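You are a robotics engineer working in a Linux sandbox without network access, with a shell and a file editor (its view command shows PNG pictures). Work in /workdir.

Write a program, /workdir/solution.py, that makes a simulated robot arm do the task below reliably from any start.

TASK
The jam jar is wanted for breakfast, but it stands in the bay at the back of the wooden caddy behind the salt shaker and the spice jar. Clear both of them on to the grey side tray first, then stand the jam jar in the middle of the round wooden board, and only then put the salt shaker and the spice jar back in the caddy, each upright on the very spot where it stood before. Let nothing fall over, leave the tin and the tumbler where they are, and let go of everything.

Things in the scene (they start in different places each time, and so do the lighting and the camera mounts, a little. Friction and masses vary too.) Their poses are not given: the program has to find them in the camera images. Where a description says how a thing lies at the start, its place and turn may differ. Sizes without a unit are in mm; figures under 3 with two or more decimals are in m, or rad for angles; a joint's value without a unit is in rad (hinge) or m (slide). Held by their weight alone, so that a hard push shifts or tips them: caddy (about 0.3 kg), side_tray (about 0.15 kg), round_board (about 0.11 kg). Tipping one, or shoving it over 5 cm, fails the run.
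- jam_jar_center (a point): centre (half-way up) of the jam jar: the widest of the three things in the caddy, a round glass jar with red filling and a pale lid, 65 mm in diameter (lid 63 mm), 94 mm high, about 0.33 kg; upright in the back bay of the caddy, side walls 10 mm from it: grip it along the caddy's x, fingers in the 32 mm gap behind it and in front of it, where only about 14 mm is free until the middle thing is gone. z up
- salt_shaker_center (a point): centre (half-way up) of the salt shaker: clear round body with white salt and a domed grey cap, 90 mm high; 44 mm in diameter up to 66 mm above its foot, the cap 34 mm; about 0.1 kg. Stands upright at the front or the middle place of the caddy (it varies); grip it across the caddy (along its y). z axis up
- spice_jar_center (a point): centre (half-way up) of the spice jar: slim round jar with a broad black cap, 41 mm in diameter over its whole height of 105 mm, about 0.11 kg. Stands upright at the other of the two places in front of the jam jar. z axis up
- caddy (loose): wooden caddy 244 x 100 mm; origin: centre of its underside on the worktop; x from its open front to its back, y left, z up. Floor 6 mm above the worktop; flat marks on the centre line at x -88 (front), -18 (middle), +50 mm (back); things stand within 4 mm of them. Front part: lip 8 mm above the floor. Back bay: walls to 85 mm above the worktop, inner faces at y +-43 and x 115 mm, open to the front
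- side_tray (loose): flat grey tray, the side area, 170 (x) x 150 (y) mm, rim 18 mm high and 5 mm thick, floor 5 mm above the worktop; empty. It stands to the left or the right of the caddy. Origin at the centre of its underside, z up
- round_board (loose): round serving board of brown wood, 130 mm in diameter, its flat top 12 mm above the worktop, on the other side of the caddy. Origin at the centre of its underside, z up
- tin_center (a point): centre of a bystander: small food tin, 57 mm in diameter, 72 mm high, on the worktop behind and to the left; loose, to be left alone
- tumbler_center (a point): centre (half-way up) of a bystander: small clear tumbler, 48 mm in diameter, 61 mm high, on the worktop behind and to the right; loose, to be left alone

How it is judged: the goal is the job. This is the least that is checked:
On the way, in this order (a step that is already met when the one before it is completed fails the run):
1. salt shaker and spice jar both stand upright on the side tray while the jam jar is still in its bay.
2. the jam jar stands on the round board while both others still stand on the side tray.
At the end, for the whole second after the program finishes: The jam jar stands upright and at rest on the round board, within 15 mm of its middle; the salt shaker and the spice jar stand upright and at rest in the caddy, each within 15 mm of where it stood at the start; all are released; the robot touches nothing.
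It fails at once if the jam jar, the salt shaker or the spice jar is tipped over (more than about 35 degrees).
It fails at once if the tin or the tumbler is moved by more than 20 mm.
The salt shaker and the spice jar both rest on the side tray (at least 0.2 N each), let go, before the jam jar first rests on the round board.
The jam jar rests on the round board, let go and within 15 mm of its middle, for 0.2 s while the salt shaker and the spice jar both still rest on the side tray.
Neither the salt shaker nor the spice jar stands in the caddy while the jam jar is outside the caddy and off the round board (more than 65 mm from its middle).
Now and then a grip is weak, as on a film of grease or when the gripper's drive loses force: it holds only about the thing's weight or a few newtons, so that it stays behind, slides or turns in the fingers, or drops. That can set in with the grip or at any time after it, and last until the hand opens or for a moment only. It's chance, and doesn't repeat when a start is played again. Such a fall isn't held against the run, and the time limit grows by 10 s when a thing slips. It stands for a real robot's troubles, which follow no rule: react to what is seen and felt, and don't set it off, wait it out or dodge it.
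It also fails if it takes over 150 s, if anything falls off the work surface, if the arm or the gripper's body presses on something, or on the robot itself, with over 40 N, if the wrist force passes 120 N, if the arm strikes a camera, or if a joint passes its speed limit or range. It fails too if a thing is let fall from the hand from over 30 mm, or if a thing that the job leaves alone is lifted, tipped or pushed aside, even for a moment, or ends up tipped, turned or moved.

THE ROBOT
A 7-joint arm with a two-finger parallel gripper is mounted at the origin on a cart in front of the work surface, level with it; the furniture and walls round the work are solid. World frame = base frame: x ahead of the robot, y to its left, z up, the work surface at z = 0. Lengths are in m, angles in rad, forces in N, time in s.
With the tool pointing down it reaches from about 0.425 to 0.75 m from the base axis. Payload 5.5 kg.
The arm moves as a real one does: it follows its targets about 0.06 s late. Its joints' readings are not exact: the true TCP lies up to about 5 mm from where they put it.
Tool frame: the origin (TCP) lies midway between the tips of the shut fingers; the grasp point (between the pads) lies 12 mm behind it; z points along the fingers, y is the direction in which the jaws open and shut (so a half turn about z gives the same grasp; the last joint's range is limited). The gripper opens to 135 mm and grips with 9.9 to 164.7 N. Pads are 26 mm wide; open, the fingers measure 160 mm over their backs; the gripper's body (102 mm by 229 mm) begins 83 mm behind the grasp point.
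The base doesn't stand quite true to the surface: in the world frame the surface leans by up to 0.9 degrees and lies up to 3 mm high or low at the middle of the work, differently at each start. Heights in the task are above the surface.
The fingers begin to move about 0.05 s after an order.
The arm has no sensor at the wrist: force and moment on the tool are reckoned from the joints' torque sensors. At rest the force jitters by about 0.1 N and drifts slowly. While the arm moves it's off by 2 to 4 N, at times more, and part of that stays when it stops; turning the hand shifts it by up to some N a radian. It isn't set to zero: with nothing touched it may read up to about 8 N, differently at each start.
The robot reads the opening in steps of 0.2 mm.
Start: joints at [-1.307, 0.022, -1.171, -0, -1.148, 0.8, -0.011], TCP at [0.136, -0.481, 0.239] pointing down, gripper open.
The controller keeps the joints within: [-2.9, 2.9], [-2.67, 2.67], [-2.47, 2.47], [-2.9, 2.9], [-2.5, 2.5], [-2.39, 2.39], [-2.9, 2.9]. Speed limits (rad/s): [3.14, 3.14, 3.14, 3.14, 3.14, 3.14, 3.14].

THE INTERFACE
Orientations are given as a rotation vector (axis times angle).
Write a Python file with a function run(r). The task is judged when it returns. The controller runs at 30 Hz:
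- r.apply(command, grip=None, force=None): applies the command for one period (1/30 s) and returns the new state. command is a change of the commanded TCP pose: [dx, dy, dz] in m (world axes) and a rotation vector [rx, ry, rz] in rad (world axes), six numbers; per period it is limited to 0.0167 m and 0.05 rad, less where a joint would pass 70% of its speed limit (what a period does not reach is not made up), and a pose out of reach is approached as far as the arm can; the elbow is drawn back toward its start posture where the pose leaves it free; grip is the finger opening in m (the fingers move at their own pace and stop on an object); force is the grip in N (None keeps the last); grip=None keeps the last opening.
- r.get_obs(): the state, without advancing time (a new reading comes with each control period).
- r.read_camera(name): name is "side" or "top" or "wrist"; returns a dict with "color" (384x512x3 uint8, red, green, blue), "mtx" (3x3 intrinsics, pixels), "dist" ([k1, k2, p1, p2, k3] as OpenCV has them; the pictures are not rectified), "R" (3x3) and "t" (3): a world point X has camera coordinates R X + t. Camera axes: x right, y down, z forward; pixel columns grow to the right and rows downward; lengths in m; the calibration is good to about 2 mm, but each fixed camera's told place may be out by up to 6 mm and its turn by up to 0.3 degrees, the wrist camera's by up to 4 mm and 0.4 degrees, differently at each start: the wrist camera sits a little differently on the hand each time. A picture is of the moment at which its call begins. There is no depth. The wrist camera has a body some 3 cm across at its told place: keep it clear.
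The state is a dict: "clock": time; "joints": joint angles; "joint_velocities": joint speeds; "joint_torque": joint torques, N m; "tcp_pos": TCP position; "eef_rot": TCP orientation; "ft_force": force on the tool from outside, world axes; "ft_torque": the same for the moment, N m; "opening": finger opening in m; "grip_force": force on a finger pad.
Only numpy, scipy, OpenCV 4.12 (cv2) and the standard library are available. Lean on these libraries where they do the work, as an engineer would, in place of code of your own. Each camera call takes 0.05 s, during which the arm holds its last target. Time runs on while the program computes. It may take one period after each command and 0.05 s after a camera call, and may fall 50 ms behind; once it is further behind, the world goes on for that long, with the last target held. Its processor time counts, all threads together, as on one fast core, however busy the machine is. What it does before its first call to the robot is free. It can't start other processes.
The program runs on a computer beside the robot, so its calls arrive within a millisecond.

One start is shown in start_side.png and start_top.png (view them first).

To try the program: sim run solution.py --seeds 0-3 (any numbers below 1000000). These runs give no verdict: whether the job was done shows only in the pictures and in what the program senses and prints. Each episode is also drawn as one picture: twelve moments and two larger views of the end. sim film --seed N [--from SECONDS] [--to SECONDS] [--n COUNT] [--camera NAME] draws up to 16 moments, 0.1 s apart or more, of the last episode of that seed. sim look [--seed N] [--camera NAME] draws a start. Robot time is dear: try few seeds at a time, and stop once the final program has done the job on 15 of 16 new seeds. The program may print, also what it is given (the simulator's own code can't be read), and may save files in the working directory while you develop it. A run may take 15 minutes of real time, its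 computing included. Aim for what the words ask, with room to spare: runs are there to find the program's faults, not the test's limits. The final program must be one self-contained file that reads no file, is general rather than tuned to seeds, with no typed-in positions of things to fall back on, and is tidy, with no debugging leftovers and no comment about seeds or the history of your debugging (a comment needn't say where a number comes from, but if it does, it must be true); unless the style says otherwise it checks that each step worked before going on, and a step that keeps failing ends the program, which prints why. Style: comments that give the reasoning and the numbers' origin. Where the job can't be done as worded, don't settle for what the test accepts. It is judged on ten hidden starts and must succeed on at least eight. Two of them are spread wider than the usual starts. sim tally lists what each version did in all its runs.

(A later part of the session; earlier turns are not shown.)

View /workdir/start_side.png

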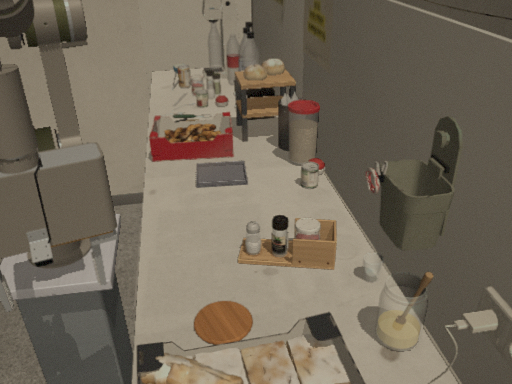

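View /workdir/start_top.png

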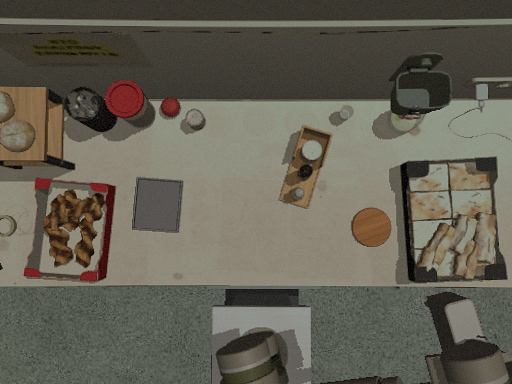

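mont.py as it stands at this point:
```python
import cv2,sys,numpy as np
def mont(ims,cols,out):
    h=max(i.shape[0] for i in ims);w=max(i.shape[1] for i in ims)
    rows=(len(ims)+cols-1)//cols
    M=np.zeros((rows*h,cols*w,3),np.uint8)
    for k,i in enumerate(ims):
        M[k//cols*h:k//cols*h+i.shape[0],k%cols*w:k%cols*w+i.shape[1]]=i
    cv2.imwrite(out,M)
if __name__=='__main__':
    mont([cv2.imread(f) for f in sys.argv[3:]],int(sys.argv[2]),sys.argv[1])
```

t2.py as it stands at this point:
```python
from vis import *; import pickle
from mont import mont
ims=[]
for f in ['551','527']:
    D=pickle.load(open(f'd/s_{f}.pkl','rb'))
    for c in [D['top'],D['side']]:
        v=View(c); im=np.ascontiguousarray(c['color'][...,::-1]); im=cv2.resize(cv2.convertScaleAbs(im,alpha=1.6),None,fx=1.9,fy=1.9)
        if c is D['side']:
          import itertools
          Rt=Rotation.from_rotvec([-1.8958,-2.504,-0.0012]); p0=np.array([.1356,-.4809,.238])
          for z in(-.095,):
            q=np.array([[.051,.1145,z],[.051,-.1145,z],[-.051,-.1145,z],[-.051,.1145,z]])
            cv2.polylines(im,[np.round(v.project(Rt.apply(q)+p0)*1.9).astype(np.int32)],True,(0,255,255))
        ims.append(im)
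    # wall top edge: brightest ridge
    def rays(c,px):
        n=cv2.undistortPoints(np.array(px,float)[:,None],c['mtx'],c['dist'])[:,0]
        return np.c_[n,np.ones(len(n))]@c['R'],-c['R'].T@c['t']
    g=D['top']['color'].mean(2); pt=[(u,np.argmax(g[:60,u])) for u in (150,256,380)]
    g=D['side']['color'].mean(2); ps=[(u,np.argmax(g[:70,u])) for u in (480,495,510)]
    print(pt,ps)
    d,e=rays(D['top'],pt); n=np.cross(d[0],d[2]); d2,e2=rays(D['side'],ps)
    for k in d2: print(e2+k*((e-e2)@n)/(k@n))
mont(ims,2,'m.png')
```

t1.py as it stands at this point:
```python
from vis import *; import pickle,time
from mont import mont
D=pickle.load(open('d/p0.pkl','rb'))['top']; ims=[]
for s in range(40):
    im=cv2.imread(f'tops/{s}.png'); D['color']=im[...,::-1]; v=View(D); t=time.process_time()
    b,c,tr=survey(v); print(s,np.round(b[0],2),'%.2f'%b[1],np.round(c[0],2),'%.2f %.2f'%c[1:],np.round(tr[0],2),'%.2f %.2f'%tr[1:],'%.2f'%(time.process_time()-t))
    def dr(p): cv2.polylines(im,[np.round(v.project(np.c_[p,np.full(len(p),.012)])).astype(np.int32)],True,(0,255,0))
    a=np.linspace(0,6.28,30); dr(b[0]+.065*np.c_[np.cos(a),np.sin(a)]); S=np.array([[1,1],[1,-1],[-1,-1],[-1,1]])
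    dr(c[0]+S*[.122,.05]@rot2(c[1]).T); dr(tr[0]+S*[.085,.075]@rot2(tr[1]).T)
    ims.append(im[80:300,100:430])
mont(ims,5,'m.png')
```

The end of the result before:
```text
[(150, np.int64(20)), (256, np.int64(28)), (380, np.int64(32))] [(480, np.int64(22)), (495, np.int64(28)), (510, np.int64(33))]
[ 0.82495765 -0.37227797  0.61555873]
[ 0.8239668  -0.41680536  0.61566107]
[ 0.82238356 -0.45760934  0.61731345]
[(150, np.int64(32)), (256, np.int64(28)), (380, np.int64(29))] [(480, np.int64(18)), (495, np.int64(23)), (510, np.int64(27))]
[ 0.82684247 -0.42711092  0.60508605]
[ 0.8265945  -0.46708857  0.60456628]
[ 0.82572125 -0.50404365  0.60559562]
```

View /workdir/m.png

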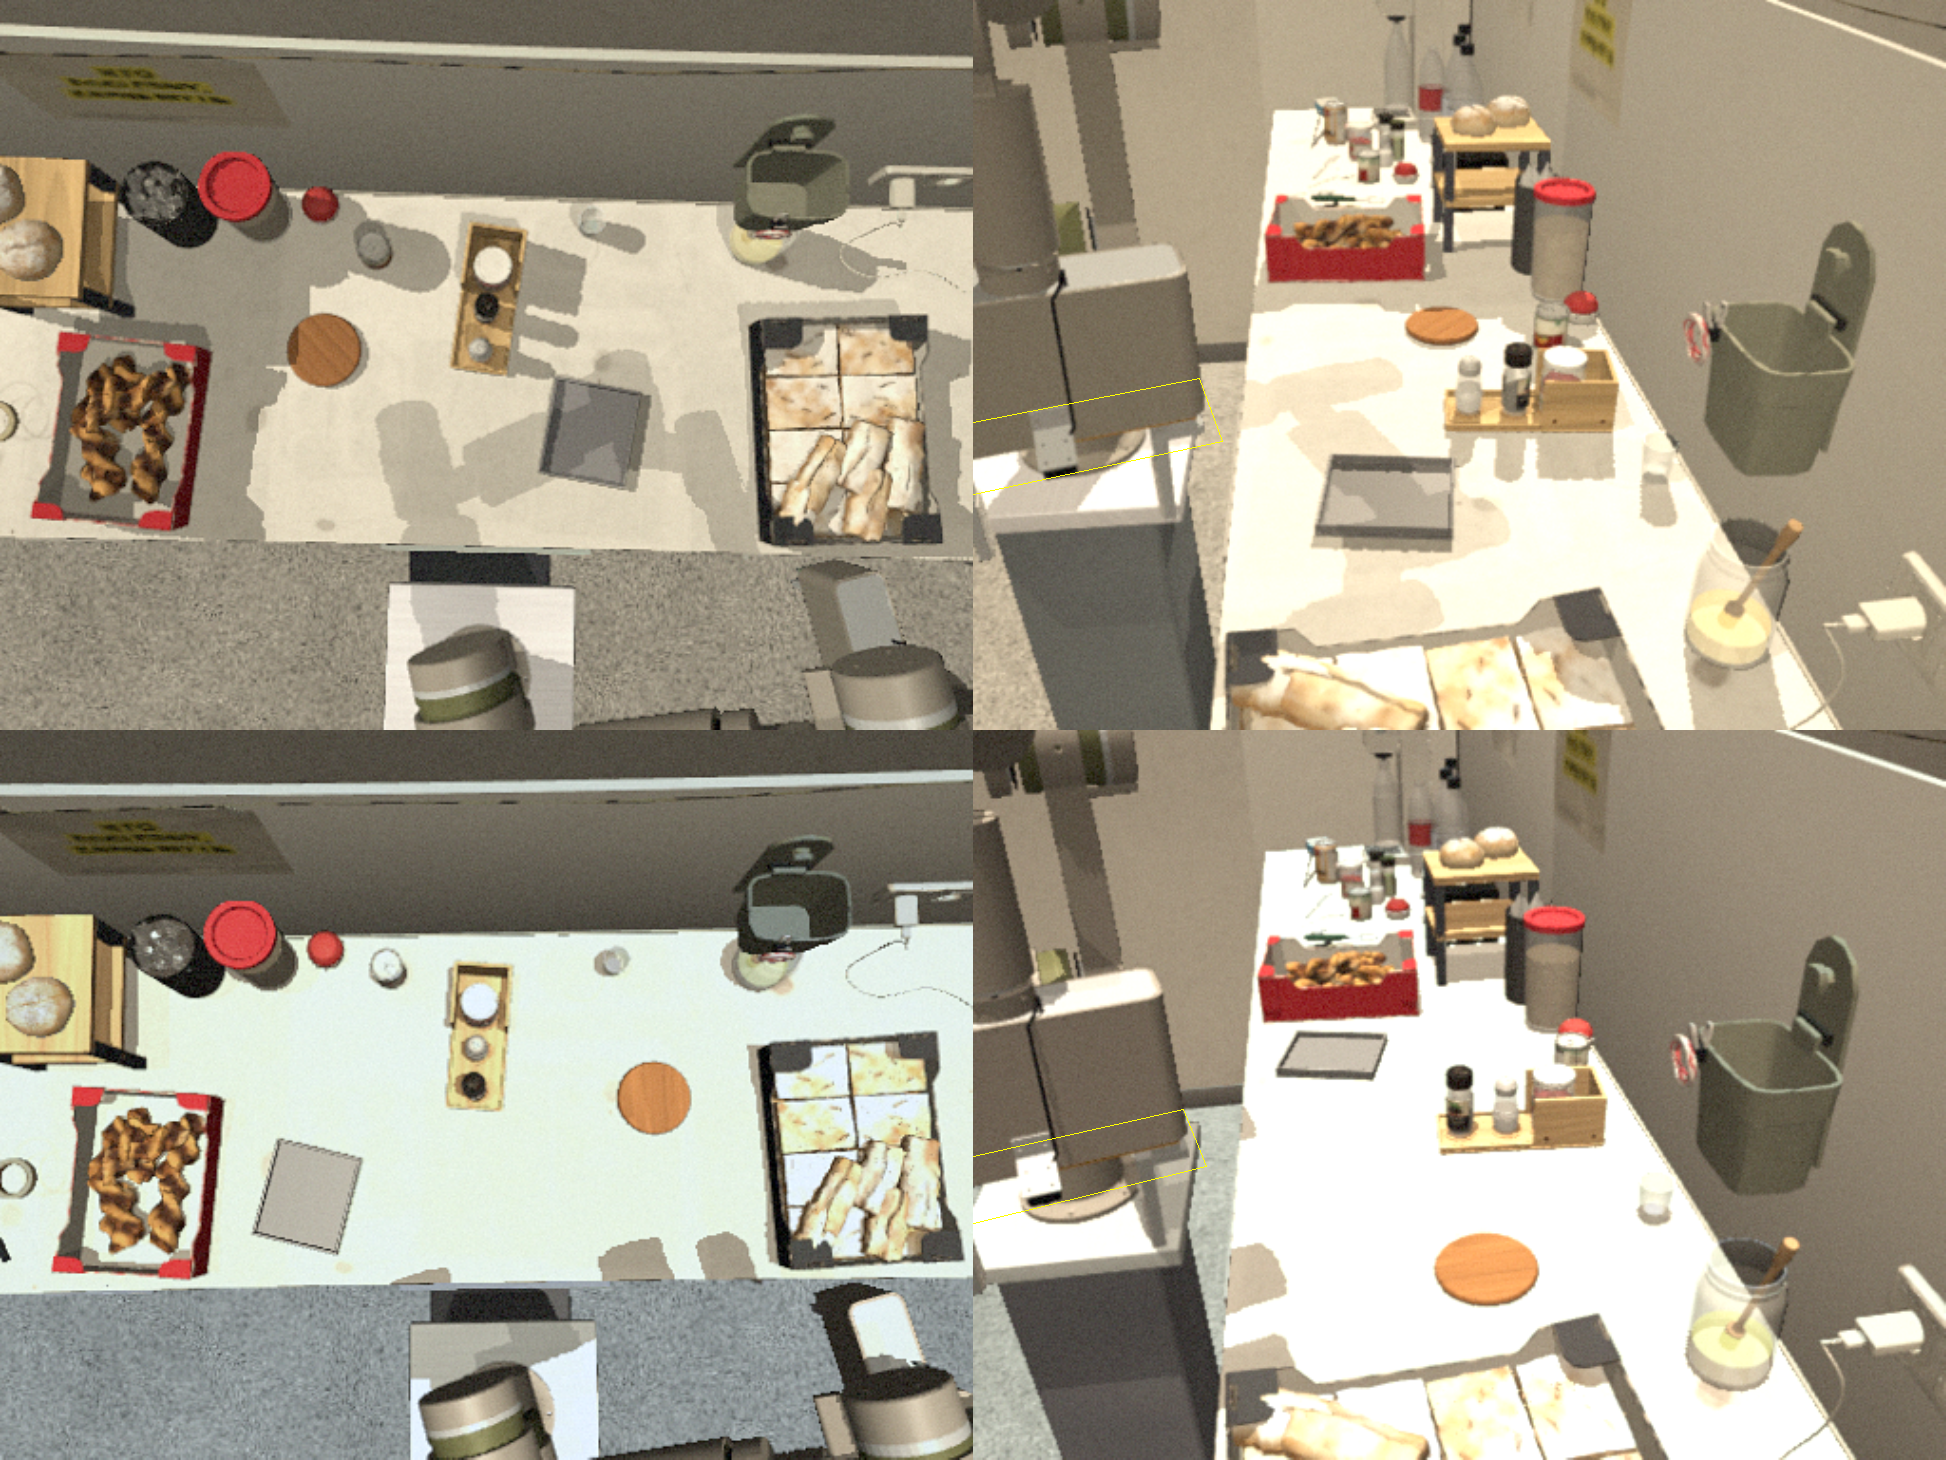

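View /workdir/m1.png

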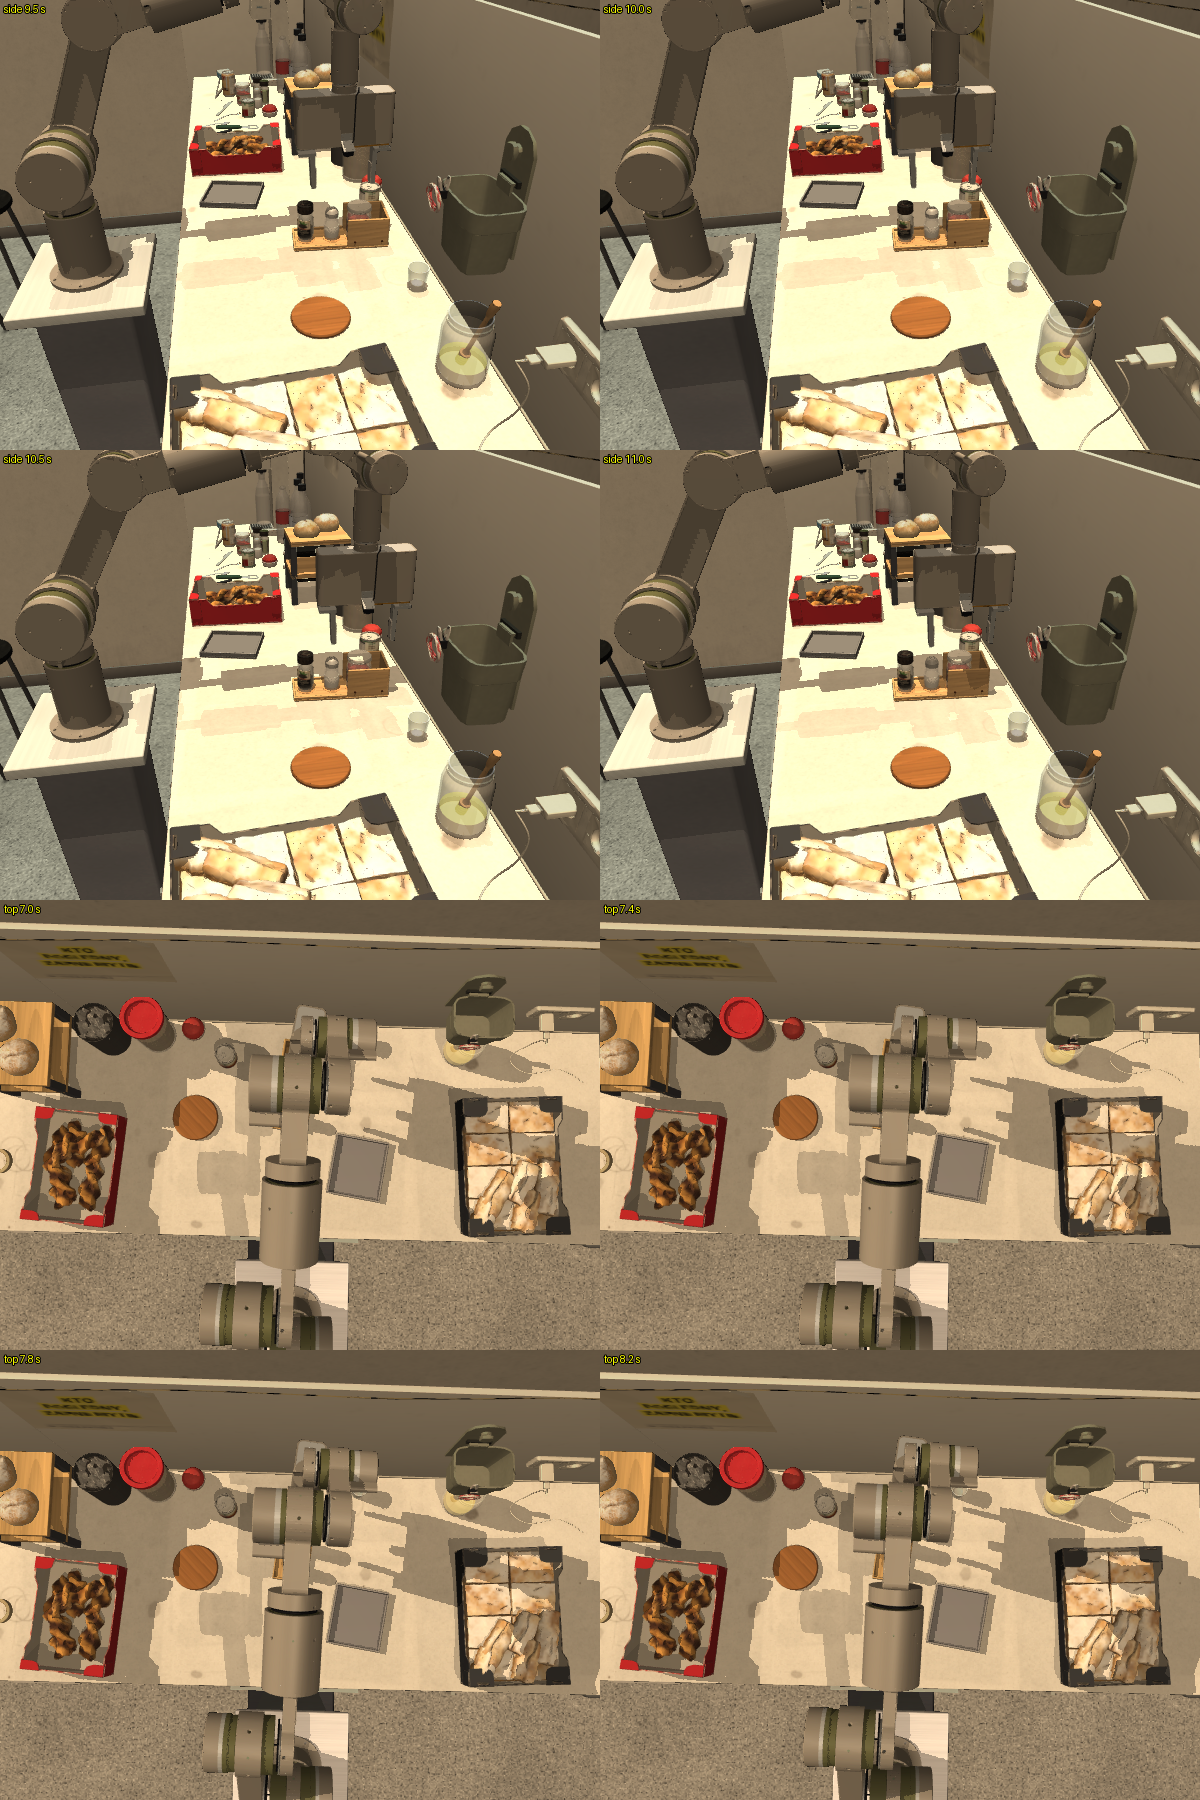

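```bash
cd /workdir; cat > part1.py <<'E'
"""Fetch the jam jar from the back of the caddy and put the other two things back.

Plan
  1. The overhead camera finds the caddy, the tray, the board and the back wall.
  2. The wrist camera measures each of them closely, and its own offset on the hand.
  3. Five moves, each one: look, grip, carry low, feel for the floor, let go, look again.
     The wrist camera watches the thing in the fingers all the way. If it slips it is
     stood on the nearest flat place and gripped afresh.

Units are m, rad, N and s. Sizes come from the task sheet unless a comment says otherwise.
"""
from dataclasses import dataclass
from functools import cached_property

import cv2
import numpy as np
from scipy.spatial.transform import Rotation

# ---- The robot
PERIOD = 1 / 30
PAD_BACK = 0.012                 # the grasp point lies this far behind the TCP
FINGER = 0.0125                  # finger thickness: (160 - 135) / 2 mm
PAD_HALF = 0.013
BODY_HALF = (0.051, 0.1145)      # the gripper's body along tool x and y
FULL_OPEN = 0.135
NEAREST_REACH = 0.425
HIDDEN_ROW = 270                 # the body hid the wrist pictures from row 276 at the earliest

# ---- Caddy, tray and board, each in its own frame
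CADDY_HALF, CADDY_INNER = (0.122, 0.050), (0.115, 0.043)
CADDY_FLOOR, CADDY_LIP, BAY_TOP = 0.006, 0.014, 0.085
BAY_FRONT = 0.005                # where the high walls begin, read off wrist pictures
FRONT_MARK, MIDDLE_MARK, BACK_MARK = -0.088, -0.018, 0.050
TRAY_HALF, TRAY_INNER = (0.085, 0.075), (0.080, 0.070)
TRAY_FLOOR, TRAY_RIM = 0.005, 0.018
BOARD_RADIUS, BOARD_TOP = 0.065, 0.012


class Failure(Exception):
    """A step that cannot be made to work; the message says why."""


# ======================================================================== geometry

def unit(angle):
    return np.stack([np.cos(angle), np.sin(angle)], -1)


def turn(xy, angle):
    """Rotate plane vectors; both arguments broadcast."""
    x, y = np.moveaxis(np.asarray(xy, float), -1, 0)
    c, s = np.cos(angle), np.sin(angle)
    return np.stack([c * x - s * y, s * x + c * y], -1)


def at_height(xy, z):
    return np.concatenate([xy, np.broadcast_to(z, np.shape(xy)[:-1])[..., None]], -1)


def bearing(xy):
    return np.arctan2(xy[1], xy[0])


def length(v):
    return np.linalg.norm(v, axis=-1)


def box_distance(xy, half):
    """Signed distance to a centred rectangle, negative inside."""
    d = np.abs(xy) - half
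    return length(np.maximum(d, 0)) + np.minimum(d.max(-1), 0)


def grid(*axes):
    return np.stack(np.meshgrid(*axes, indexing="ij"), -1)


@dataclass
class Pose:
    """Caddy, tray or board; z is the height of the worktop under it."""
    xy: np.ndarray
    yaw: float = 0.0
    z: float = 0.0

    def world(self, local):
        return self.xy + turn(local, self.yaw)

    def local(self, xy):
        return turn(xy - self.xy, -self.yaw)


# ======================================================================== vision

class View:
    """One picture with its calibration. `shift` moves the camera from its told place."""

    def __init__(self, shot, shift=(0, 0, 0)):
        self.color, self.mtx, self.dist = shot["color"], shot["mtx"], shot["dist"]
        self.rot = shot["R"]
        self.eye = -self.rot.T @ shot["t"] + shift

    @cached_property
    def log(self):
        """Log colour: brightness and tint of the light become offsets, which differences cancel."""
        return cv2.GaussianBlur(np.log(self.color.astype(np.float32) + 8), (0, 0), 0.6)

    @cached_property
    def grey(self):
        return cv2.transform(self.log, np.full((1, 3), 1 / 3))

    @cached_property
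    def warmth(self):
        """Red over blue: high on wood, in shadow or out of it."""
        return self.log[..., 0] - self.log[..., 2]

    def pixels(self, points):
        # Written out because cv2.projectPoints, which also builds Jacobians, is too slow for
        # the hundreds of thousands of points in one search.
        cam = (points - self.eye) @ self.rot.T
        x, y = cam[..., 0] / cam[..., 2], cam[..., 1] / cam[..., 2]
        k1, k2, p1, p2, k3 = self.dist
        r2 = x * x + y * y
        radial = 1 + r2 * (k1 + r2 * (k2 + r2 * k3))
        u = x * radial + 2 * p1 * x * y + p2 * (r2 + 2 * x * x)
        v = y * radial + 2 * p2 * x * y + p1 * (r2 + 2 * y * y)
        return (np.stack([u, v], -1) * np.diag(self.mtx)[:2] + self.mtx[:2, 2]).astype(np.float32)

    def sample(self, image, points):
        return cv2.remap(image, self.pixels(points), None, cv2.INTER_LINEAR,
                         borderMode=cv2.BORDER_REPLICATE)

    def step(self, image, points, normals):
        """Inside minus outside across an outline in a wrist picture; 0 where the hand hides it."""
        reach = at_height(0.0012 * normals, 0)      # one to two pixels to either side
        step = self.sample(image, points - reach) - self.sample(image, points + reach)
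        step[self.pixels(points)[..., 1] > HIDDEN_ROW] = 0
        return step


def search(score, guess, spans, steps):
    """Maximise score(rows of parameters) on a grid, then on ever finer grids round the best.

    A grid and not a gradient method, since shadow edges make false peaks close to the true one.
    """
    best = np.array(guess, float)
    axes = [np.arange(-round(span / step), round(span / step) + 1) * step
            for span, step in zip(spans, steps)]
    for level in range(1, 5):
        tries = best + grid(*axes).reshape(-1, len(best))
        scores = score(tries)
        best = tries[scores.argmax()]
        axes = [np.arange(-2, 3) * step / 2 ** level for step in steps]
    return best, float(scores.max())


def survey(view):
    """Caddy, tray, board and the x of the back wall from the overhead picture, to about 15 mm.

    Templates of the known sizes are slid over a plan view. Outlines are matched by the
    direction of the edges and not by their strength, so a hard shadow counts no more than
    the faint rim of the tray.
    """
    cell = 0.003                                    # about one pixel of this camera
    xs, ys = np.arange(0.24, 1.0, cell), np.arange(-0.6, 0.6, cell)
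    cells = grid(xs, ys)
    # The arm's reach with a margin, and no further to the sides than the plan has room for.
    allowed = (abs(length(cells) - 0.59) < 0.22) & (cells[..., 0] > 0.3) & (abs(cells[..., 1]) < 0.48)
    plan = view.sample(view.log, at_height(cells, BOARD_TOP))
    plan -= np.median(plan[allowed], axis=0)        # most of that area is bare worktop
    wood = np.clip((plan[..., 0] - plan[..., 2]) / 0.3, -1, 1)
    gx, gy = cv2.Sobel(plan, -1, 0, 1, scale=1 / 8), cv2.Sobel(plan, -1, 1, 0, scale=1 / 8)
    xx, yy, xy = (gx * gx).sum(2), (gy * gy).sum(2), (gx * gy).sum(2)
    norm = xx + yy + 0.05 ** 2                      # steps under 5 % a cell fade out as noise
    cos2, sin2 = (xx - yy) / norm, 2 * xy / norm    # doubled angle: the edge's sign drops out
    patch = grid(*[np.arange(-50, 51) * cell] * 2)

    def slide(image, kernel):
        return cv2.filter2D(image, -1, kernel.astype(np.float32))

    def outline(distance, normal):
        weight = np.exp(-0.5 * (distance / cell) ** 2)
        weight /= weight.sum()
        return slide(cos2, weight * np.cos(2 * normal)) + slide(sin2, weight * np.sin(2 * normal))

    def wood_against_ring(inside, distance):
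        ring = (distance > cell) & (distance < 5 * cell)
        return slide(wood, inside / inside.sum() - ring / ring.sum())

    def rectangle(yaw, half):
        local = turn(patch, -yaw)
        along_y = (np.abs(local) - half).argmax(-1)
        return local, box_distance(local, half), yaw + np.pi / 2 * along_y

    def peak(name, maps, yaws, where, least):
        maps = np.where(where, maps, -np.inf)
        k, i, j = np.unravel_index(maps.argmax(), maps.shape)
        if maps[k, i, j] < least:
            raise Failure(f"the overhead camera does not find the {name}")
        return Pose(cells[i, j], yaws[k])

    # The least scores are about half of the lowest seen in 40 overhead pictures.
    rim = length(patch) - BOARD_RADIUS
    disc = outline(rim, np.arctan2(patch[..., 1], patch[..., 0])) + wood_against_ring(rim < 0, rim)
    board = peak("board", [disc], [0.0], allowed, 0.9)

    yaws = np.radians(np.arange(-45, 46, 3))
    maps = []
    for yaw in yaws:
        local, distance, normal = rectangle(yaw, CADDY_HALF)
        beside_things = (distance < 0) & (abs(local[..., 1]) > 0.028)
        maps.append(outline(distance, normal) + wood_against_ring(beside_things, distance))
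    caddy = peak("caddy", maps, yaws, allowed & (length(cells - board.xy) > 0.11), 0.7)

    # The tray is empty and grey, and lies on the side away from the board.
    middle = length(patch) < 0.06
    clutter = slide(np.maximum(wood, 0) + abs(cos2) + abs(sin2), middle / middle.sum())
    maps = [outline(*rectangle(yaw, TRAY_HALF)[1:]) - clutter for yaw in yaws]
    away = (cells[..., 1] - caddy.xy[1]) * np.sign(caddy.xy[1] - board.xy[1]) > 0.1
    tray = peak("tray", maps, yaws, allowed & away, 0.15)

    # The wall begins where the pale worktop ends: the steepest fall in brightness behind the caddy.
    behind = np.arange(caddy.xy[0] + 0.1, xs[-1], 0.001)
    strip = view.sample(view.grey, at_height(grid(behind, caddy.xy[1] + np.linspace(-0.2, 0.2, 60)), 0))
    fall = np.median(strip[:-8] - strip[8:], axis=1)
    return caddy, tray, board, behind[fall.argmax() + 4]


def straight_edge(start, end, z, count):
    """Rows of (x, y, z, normal x, normal y); the normal points to the right of the direction."""
    normal = turn(np.subtract(end, start), -np.pi / 2)
    points = np.linspace(start, end, count + 2)[1:-1]
    return np.c_[at_height(points, z), np.tile(normal / length(normal), (count, 1))]


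def rectangle_edges(half, z, count):
    corners = np.array([[1, 1], [-1, 1], [-1, -1], [1, -1]]) * half
    return np.vstack([straight_edge(corners[k - 1], corners[k], z, count) for k in range(4)])


def placed(edges, x, y, yaw, z):
    """World points and normals of a model outline for each of many poses."""
    xy = turn(edges[:, :2], yaw[:, None]) + np.c_[x, y][:, None]
    return at_height(xy, edges[:, 2] + z[:, None]), turn(edges[:, 3:], yaw[:, None])


def fit_outline(name, edges, strength, guess, least):
    """Pose of caddy or tray. The outline's apparent size gives the worktop's height."""
    def score(rows):
        return strength(*placed(edges, *rows.T)).mean(1)

    flat, _ = search(lambda rows: score(np.c_[rows, np.full(len(rows), guess.z)]),
                     [*guess.xy, guess.yaw], (0.024, 0.024, 0.05), (0.002, 0.002, 0.025))
    (x, y, yaw, z), quality = search(score, [*flat, guess.z],
                                     (0.002, 0.002, 0, 0.009), (0.001, 0.001, 0.008, 0.003))
    if quality < least:
        raise Failure(f"the wrist camera does not find the {name} (score {quality:.2f})")
    return Pose(np.array([x, y]), yaw, z)


def fit_caddy(view, guess):
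    """From above its front part the caddy's outline is the top of the lip and of the bay's sides."""
    x, y = CADDY_HALF
    edges = np.vstack([straight_edge((-x, y), (-x, -y), CADDY_LIP, 16),
                       straight_edge((-x, -y), (BAY_FRONT, -y), CADDY_LIP, 16),
                       straight_edge((BAY_FRONT, y), (-x, y), CADDY_LIP, 16),
                       straight_edge((BAY_FRONT, -y), (0.09, -y), BAY_TOP, 10),
                       straight_edge((0.09, y), (BAY_FRONT, y), BAY_TOP, 10)])
    return fit_outline("caddy", edges, lambda p, n: np.tanh(view.step(view.warmth, p, n) / 0.5), guess, 0.25)


def fit_tray(view, guess):
    """Both edges of the rim's top; the light decides which side of them is the darker."""
    edges = np.vstack([rectangle_edges(half, TRAY_RIM, 10) for half in (TRAY_HALF, TRAY_INNER)])
    return fit_outline("tray", edges, lambda p, n: np.tanh(abs(view.step(view.grey, p, n)) / 0.25), guess, 0.25)


def fit_board(view, guess):
    normals = unit(np.linspace(0, 2 * np.pi, 60, endpoint=False))

    def score(rows):
        # The edge is rounded, so the outline lies about 2 mm under the top.
        points = at_height(rows[:, None, :2] + BOARD_RADIUS * normals, rows[:, 2:] + BOARD_TOP - 0.002)
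        return np.tanh(view.step(view.warmth, points, normals) / 0.8).mean(1)

    (x, y, z), quality = search(score, [*guess.xy, guess.z], (0.024, 0.024, 0.008), (0.002, 0.002, 0.004))
    if quality < 0.3:
        raise Failure(f"the wrist camera does not find the board (score {quality:.2f})")
    return Pose(np.array([x, y]), 0.0, z)


def far_arc(view, xy):
    """Normals of the part of a round top that stands out against the background."""
    return unit(bearing(xy - view.eye[:2]) + np.linspace(-1.9, 1.9, 36))


def find_black_cap(view, xy, top, span):
    normals = far_arc(view, xy)
    inside = np.vstack([radius * unit(np.arange(12) * np.pi / 6) for radius in (0.012, 0.017)])
    black = np.median(view.grey[:HIDDEN_ROW]) - 0.9     # under 40 % of the scene's usual brightness

    def score(rows):
        edge = -view.step(view.grey, at_height(rows[:, None] + 0.0205 * normals, top - 0.001), normals)
        dark = black - view.sample(view.grey, at_height(rows[:, None] + inside, top))
        return (np.tanh(edge / 0.7).mean(1) + np.tanh(dark / 0.2).mean(1)) / 2

    return search(score, xy, (span, span), (0.001, 0.001))


def find_pale_lid(view, xy, top, span):
    normals = far_arc(view, xy)
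    near = unit(bearing(view.eye[:2] - xy) + np.linspace(-0.9, 0.9, 12))
    redness = view.log[..., 0] - view.log[..., 1]

    def score(rows):
        centre = rows[:, None]
        edge = length(view.step(view.log, at_height(centre + 0.0315 * normals, top - 0.002), normals))
        # The red filling under a colourless lid tells the jar from any other circle.
        red = (view.sample(redness, at_height(centre + 0.0325 * near, top - 0.035))
               - view.sample(redness, at_height(centre + 0.022 * near, top)))
        return 0.75 * np.tanh(edge / 0.6).mean(1) + 0.25 * np.tanh(red / 0.2).mean(1)

    return search(score, xy, (span, span), (0.001, 0.001))


def find_holes(view, xy, top, span):
    """The shaker is grey on a grey tray, but its seven holes show against any background."""
    specks = cv2.morphologyEx(view.grey, cv2.MORPH_BLACKHAT, np.ones((5, 5), np.uint8))
    ring = 0.0056 * unit(np.arange(6) * np.pi / 3)      # measured in wrist pictures

    def score(rows):
        holes = turn(np.vstack([[0, 0], ring]), rows[:, 2:])
        between = turn(np.vstack([ring / 2, turn(ring, np.pi / 6)]), rows[:, 2:])
        dark, clear = (np.tanh(view.sample(specks, at_height(rows[:, None, :2] + p, top - 0.0005)) / 0.3).mean(1)
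                       for p in (holes, between))
        return dark - clear

    best, quality = search(score, [*xy, 0], (span, span, 0.42), (0.0008, 0.0008, 0.21))
    return best[:2], quality
E
cat > t3.py <<'E'
from part1 import *; import pickle,time
from mont import mont
np.set_printoptions(precision=1,suppress=True)
ims=[]
for f in ['551','527']:
    D=pickle.load(open(f'd/s_{f}.pkl','rb')); S={n:View(c) for n,c,o in D['S']}
    c,t,b,w=survey(View(D['top'])); print(c,t,b,w)
    t0=time.process_time();print('tray',fit_tray(S['tray'],t),time.process_time()-t0)
    for n in ['board','board90']: print(n,fit_board(S[n],b))
    for n in ['caddy','caddy2']: C=fit_caddy(S[n],c);print(n,C)
    for n in ['caddy','caddy2','caddy90','jam90']:
        v=S[n]; im=cv2.resize(np.ascontiguousarray(v.color[:300,:,::-1]),None,fx=2,fy=2)
        for fn,h,r in [(find_black_cap,.105,.0205),(find_holes,.09,.0056),(find_pale_lid,.094,.0315)]:
            for m in ([-.088,-.018] if fn!=find_pale_lid else [.05]):
                t0=time.process_time();xy,q=fn(v,C.world([m,0]),C.z+.006+h,.015); print(n,fn.__name__,m,1e3*C.local(xy),'%.2f %.2fs'%(q,time.process_time()-t0))
                if q>.35: cv2.polylines(im,[np.round((v.pixels(at_height(xy+r*unit(np.linspace(0,6.3,40)),C.z+.006+h))*2+.5)*8).astype(np.int32)],True,(0,255,0),1,cv2.LINE_AA,3)
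        for z,x0,x1 in[(.014,-.122,.005),(.085,.005,.122)]:
            cv2.polylines(im,[np.round(v.pixels(at_height(C.world([[x0,.05],[x0,-.05],[x1,-.05],[x1,.05]]),C.z+z))*2+.5).astype(np.int32)],True,(255,0,0))
        ims.append(im[:,100:800])
mont(ims,3,'m.png')
D=pickle.load(open('d/p0.pkl','rb'))['top']
for s in range(40):
    D['color']=cv2.imread(f'tops/{s}.png')[...,::-1]; c,t,b,w=survey(View(D)); print(s,c.xy*1e3,t.xy*1e3,'wall %.3f jam-wall %.3f'%(w,w-c.world([.05,0])[0]))
E
python3 t3.py
```

View /workdir/m.png

```text
Pose(xy=array([0.7, 0. ]), yaw=np.float64(-0.10471975511965978), z=0.0) Pose(xy=array([ 0.4, -0.2]), yaw=np.float64(-0.15707963267948966), z=0.0) Pose(xy=array([0.5, 0.3]), yaw=0.0, z=0.0) 0.8340000000000004
tray Pose(xy=array([ 0.4, -0.2]), yaw=np.float64(-0.15282963267948965), z=np.float64(0.000375)) 0.1788136859999998
board Pose(xy=array([0.5, 0.3]), yaw=0.0, z=np.float64(-0.005))
board90 Pose(xy=array([0.5, 0.3]), yaw=0.0, z=np.float64(-0.005))
caddy Pose(xy=array([0.6, 0. ]), yaw=np.float64(-0.11509475511965978), z=np.float64(0.0018750000000000004))
caddy2 Pose(xy=array([0.6, 0. ]), yaw=np.float64(-0.11296975511965979), z=np.float64(0.003))
caddy find_black_cap -0.088 [-72.2  -2.6] -0.40 0.02s
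caddy find_black_cap -0.018 [-17.1   0.2] 0.78 0.01s
caddy find_holes -0.088 [-87.4   0.9] 0.95 0.03s
caddy find_holes -0.018 [-4.1 -8.8] 0.45 0.02s
caddy find_pale_lid 0.05 [62.4 -0.4] 0.22 0.02s
caddy2 find_black_cap -0.088 [-93.1 -11.8] -0.37 0.01s
caddy2 find_black_cap -0.018 [-18.3   0.3] 0.94 0.01s
caddy2 find_holes -0.088 [-87.9   0.7] 0.98 0.02s
caddy2 find_holes -0.018 [-4.7 -2.3] 0.47 0.02s
caddy2 find_pale_lid 0.05 [44.3  0.4] 0.32 0.02s
caddy90 find_black_cap -0.088 [-79.2  -5.3] -0.37 0.02s
caddy90 find_black_cap -0.018 [-22.    2.9] 0.95 0.02s
caddy90 find_holes -0.088 [-92.1   3.4] 0.81 0.02s
caddy90 find_holes -0.018 [-15.1   8.3] 0.41 0.02s
caddy90 find_pale_lid 0.05 [47.6  3. ] 0.97 0.02s
jam90 find_black_cap -0.088 [-74.7  -4. ] -0.38 0.02s
jam90 find_black_cap -0.018 [-18.4  -4.1] 0.35 0.01s
jam90 find_holes -0.088 [-92.7   3.4] 0.95 0.02s
jam90 find_holes -0.018 [-3.4 -5.6] 0.43 0.02s
jam90 find_pale_lid 0.05 [46.6  3.5] 0.92 0.02s
Pose(xy=array([0.6, 0. ]), yaw=np.float64(-0.05235987755982989), z=0.0) Pose(xy=array([0.4, 0.3]), yaw=np.float64(-0.2617993877991494), z=0.0) Pose(xy=array([ 0.5, -0.3]), yaw=0.0, z=0.0) 0.8300000000000004
tray Pose(xy=array([0.4, 0.3]), yaw=np.float64(-0.2532993877991494), z=np.float64(0.0022500000000000003)) 0.1655971229999995
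board Pose(xy=array([ 0.5, -0.3]), yaw=0.0, z=np.float64(-0.015))
board90 Pose(xy=array([ 0.5, -0.3]), yaw=0.0, z=np.float64(-0.015))
caddy Pose(xy=array([0.6, 0. ]), yaw=np.float64(-0.0804848775598299), z=np.float64(-0.006750000000000002))
caddy2 Pose(xy=array([0.6, 0. ]), yaw=np.float64(-0.09035987755982991), z=np.float64(-0.007124999999999999))
caddy find_black_cap -0.088 [-86.8  -1. ] 0.96 0.02s
caddy find_black_cap -0.018 [-1.8  7.2] 0.33 0.01s
caddy find_holes -0.088 [-90.5  -6.9] 0.49 0.02s
caddy find_holes -0.018 [-16.7   1.1] 0.86 0.02s
caddy find_pale_lid 0.05 [54.3  2.3] 0.21 0.02s
caddy2 find_black_cap -0.088 [-87.3  -0.9] 0.97 0.02s
caddy2 find_black_cap -0.018 [-6.6  8.3] 0.04 0.01s
caddy2 find_holes -0.088 [-94.5  -7.6] 0.42 0.02s
caddy2 find_holes -0.018 [-17.5   1. ] 0.93 0.02s
caddy2 find_pale_lid 0.05 [54.8  1.4] 0.32 0.02s
caddy90 find_black_cap -0.088 [-86.2  -0.7] 0.74 0.02s
caddy90 find_black_cap -0.018 [-7.2  8.1] -0.34 0.01s
caddy90 find_holes -0.088 [-86.9  15.2] 0.43 0.02s
caddy90 find_holes -0.018 [-16.3   0.8] 0.87 0.02s
caddy90 find_pale_lid 0.05 [55.4  0.1] 0.87 0.02s
jam90 find_black_cap -0.088 [-87.6  -1.7] 0.81 0.02s
jam90 find_black_cap -0.018 [-32.5   7.7] -0.22 0.01s
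jam90 find_holes -0.088 [-101.5  -15.9] 0.42 0.02s
jam90 find_holes -0.018 [-17.1   0.6] 0.97 0.02s
jam90 find_pale_lid 0.05 [54.8 -0.7] 0.82 0.02s
0 [660. -84.] [ 600. -306.] wall 0.834 jam-wall 0.124
1 [573. -36.] [ 483. -237.] wall 0.867 jam-wall 0.245
2 [612.  75.] [ 549. -306.] wall 0.847 jam-wall 0.185
3 [636. -81.] [ 594. -276.] wall 0.853 jam-wall 0.168
4 [657.  -6.] [ 624. -168.] wall 0.823 jam-wall 0.118
5 [651.  51.] [375. 339.] wall 0.837 jam-wall 0.136
6 [693.  93.] [645. 309.] wall 0.853 jam-wall 0.111
7 [633.  93.] [ 636. -249.] wall 0.860 jam-wall 0.178
8 [534. -48.] [468. 360.] wall 0.837 jam-wall 0.253
9 [ 543. -105.] [450. 324.] wall 0.843 jam-wall 0.251
10 [684. 108.] [ 495. -213.] wall 0.843 jam-wall 0.110
11 [639.  54.] [441. 363.] wall 0.823 jam-wall 0.136
12 [501. 204.] [ 438. -171.] wall 0.843 jam-wall 0.294
13 [558.  87.] [ 453. -156.] wall 0.860 jam-wall 0.253
14 [657.  51.] [567. 363.] wall 0.830 jam-wall 0.126
15 [561.  30.] [435. 225.] wall 0.847 jam-wall 0.238
16 [678.  30.] [ 531. -261.] wall 0.847 jam-wall 0.120
17 [606. -27.] [498. 204.] wall 0.860 jam-wall 0.204
18 [516.  60.] [459. 345.] wall 0.840 jam-wall 0.275
19 [633.  63.] [561. 297.] wall 0.837 jam-wall 0.155
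20 [624. -39.] [555. 243.] wall 0.847 jam-wall 0.177
21 [648.  51.] [534. 279.] wall 0.820 jam-wall 0.125
22 [600.   0.] [420. 360.] wall 0.823 jam-wall 0.175
23 [666.  33.] [ 432. -159.] wall 0.847 jam-wall 0.132
24 [540. -75.] [ 495. -324.] wall 0.857 jam-wall 0.267
25 [573.  57.] [ 489. -207.] wall 0.847 jam-wall 0.227
26 [600.  -9.] [549. 300.] wall 0.835 jam-wall 0.186
27 [615.  21.] [ 492. -141.] wall 0.854 jam-wall 0.190
28 [669.  54.] [ 618. -201.] wall 0.847 jam-wall 0.133
29 [660. 102.] [ 537. -276.] wall 0.823 jam-wall 0.113
30 [633.  33.] [633. 285.] wall 0.853 jam-wall 0.172
31 [588. -84.] [ 477. -300.] wall 0.843 jam-wall 0.207
32 [498. 144.] [462. 390.] wall 0.837 jam-wall 0.290
33 [636.  15.] [ 468. -252.] wall 0.820 jam-wall 0.134
34 [651.  18.] [465. 327.] wall 0.857 jam-wall 0.157
35 [672.  63.] [420. 219.] wall 0.840 jam-wall 0.118
36 [597.   6.] [ 456. -249.] wall 0.826 jam-wall 0.181
37 [567. -87.] [ 441. -231.] wall 0.830 jam-wall 0.215
38 [516.  96.] [486. 279.] wall 0.829 jam-wall 0.265
39 [609. -60.] [555. 312.] wall 0.857 jam-wall 0.199
```

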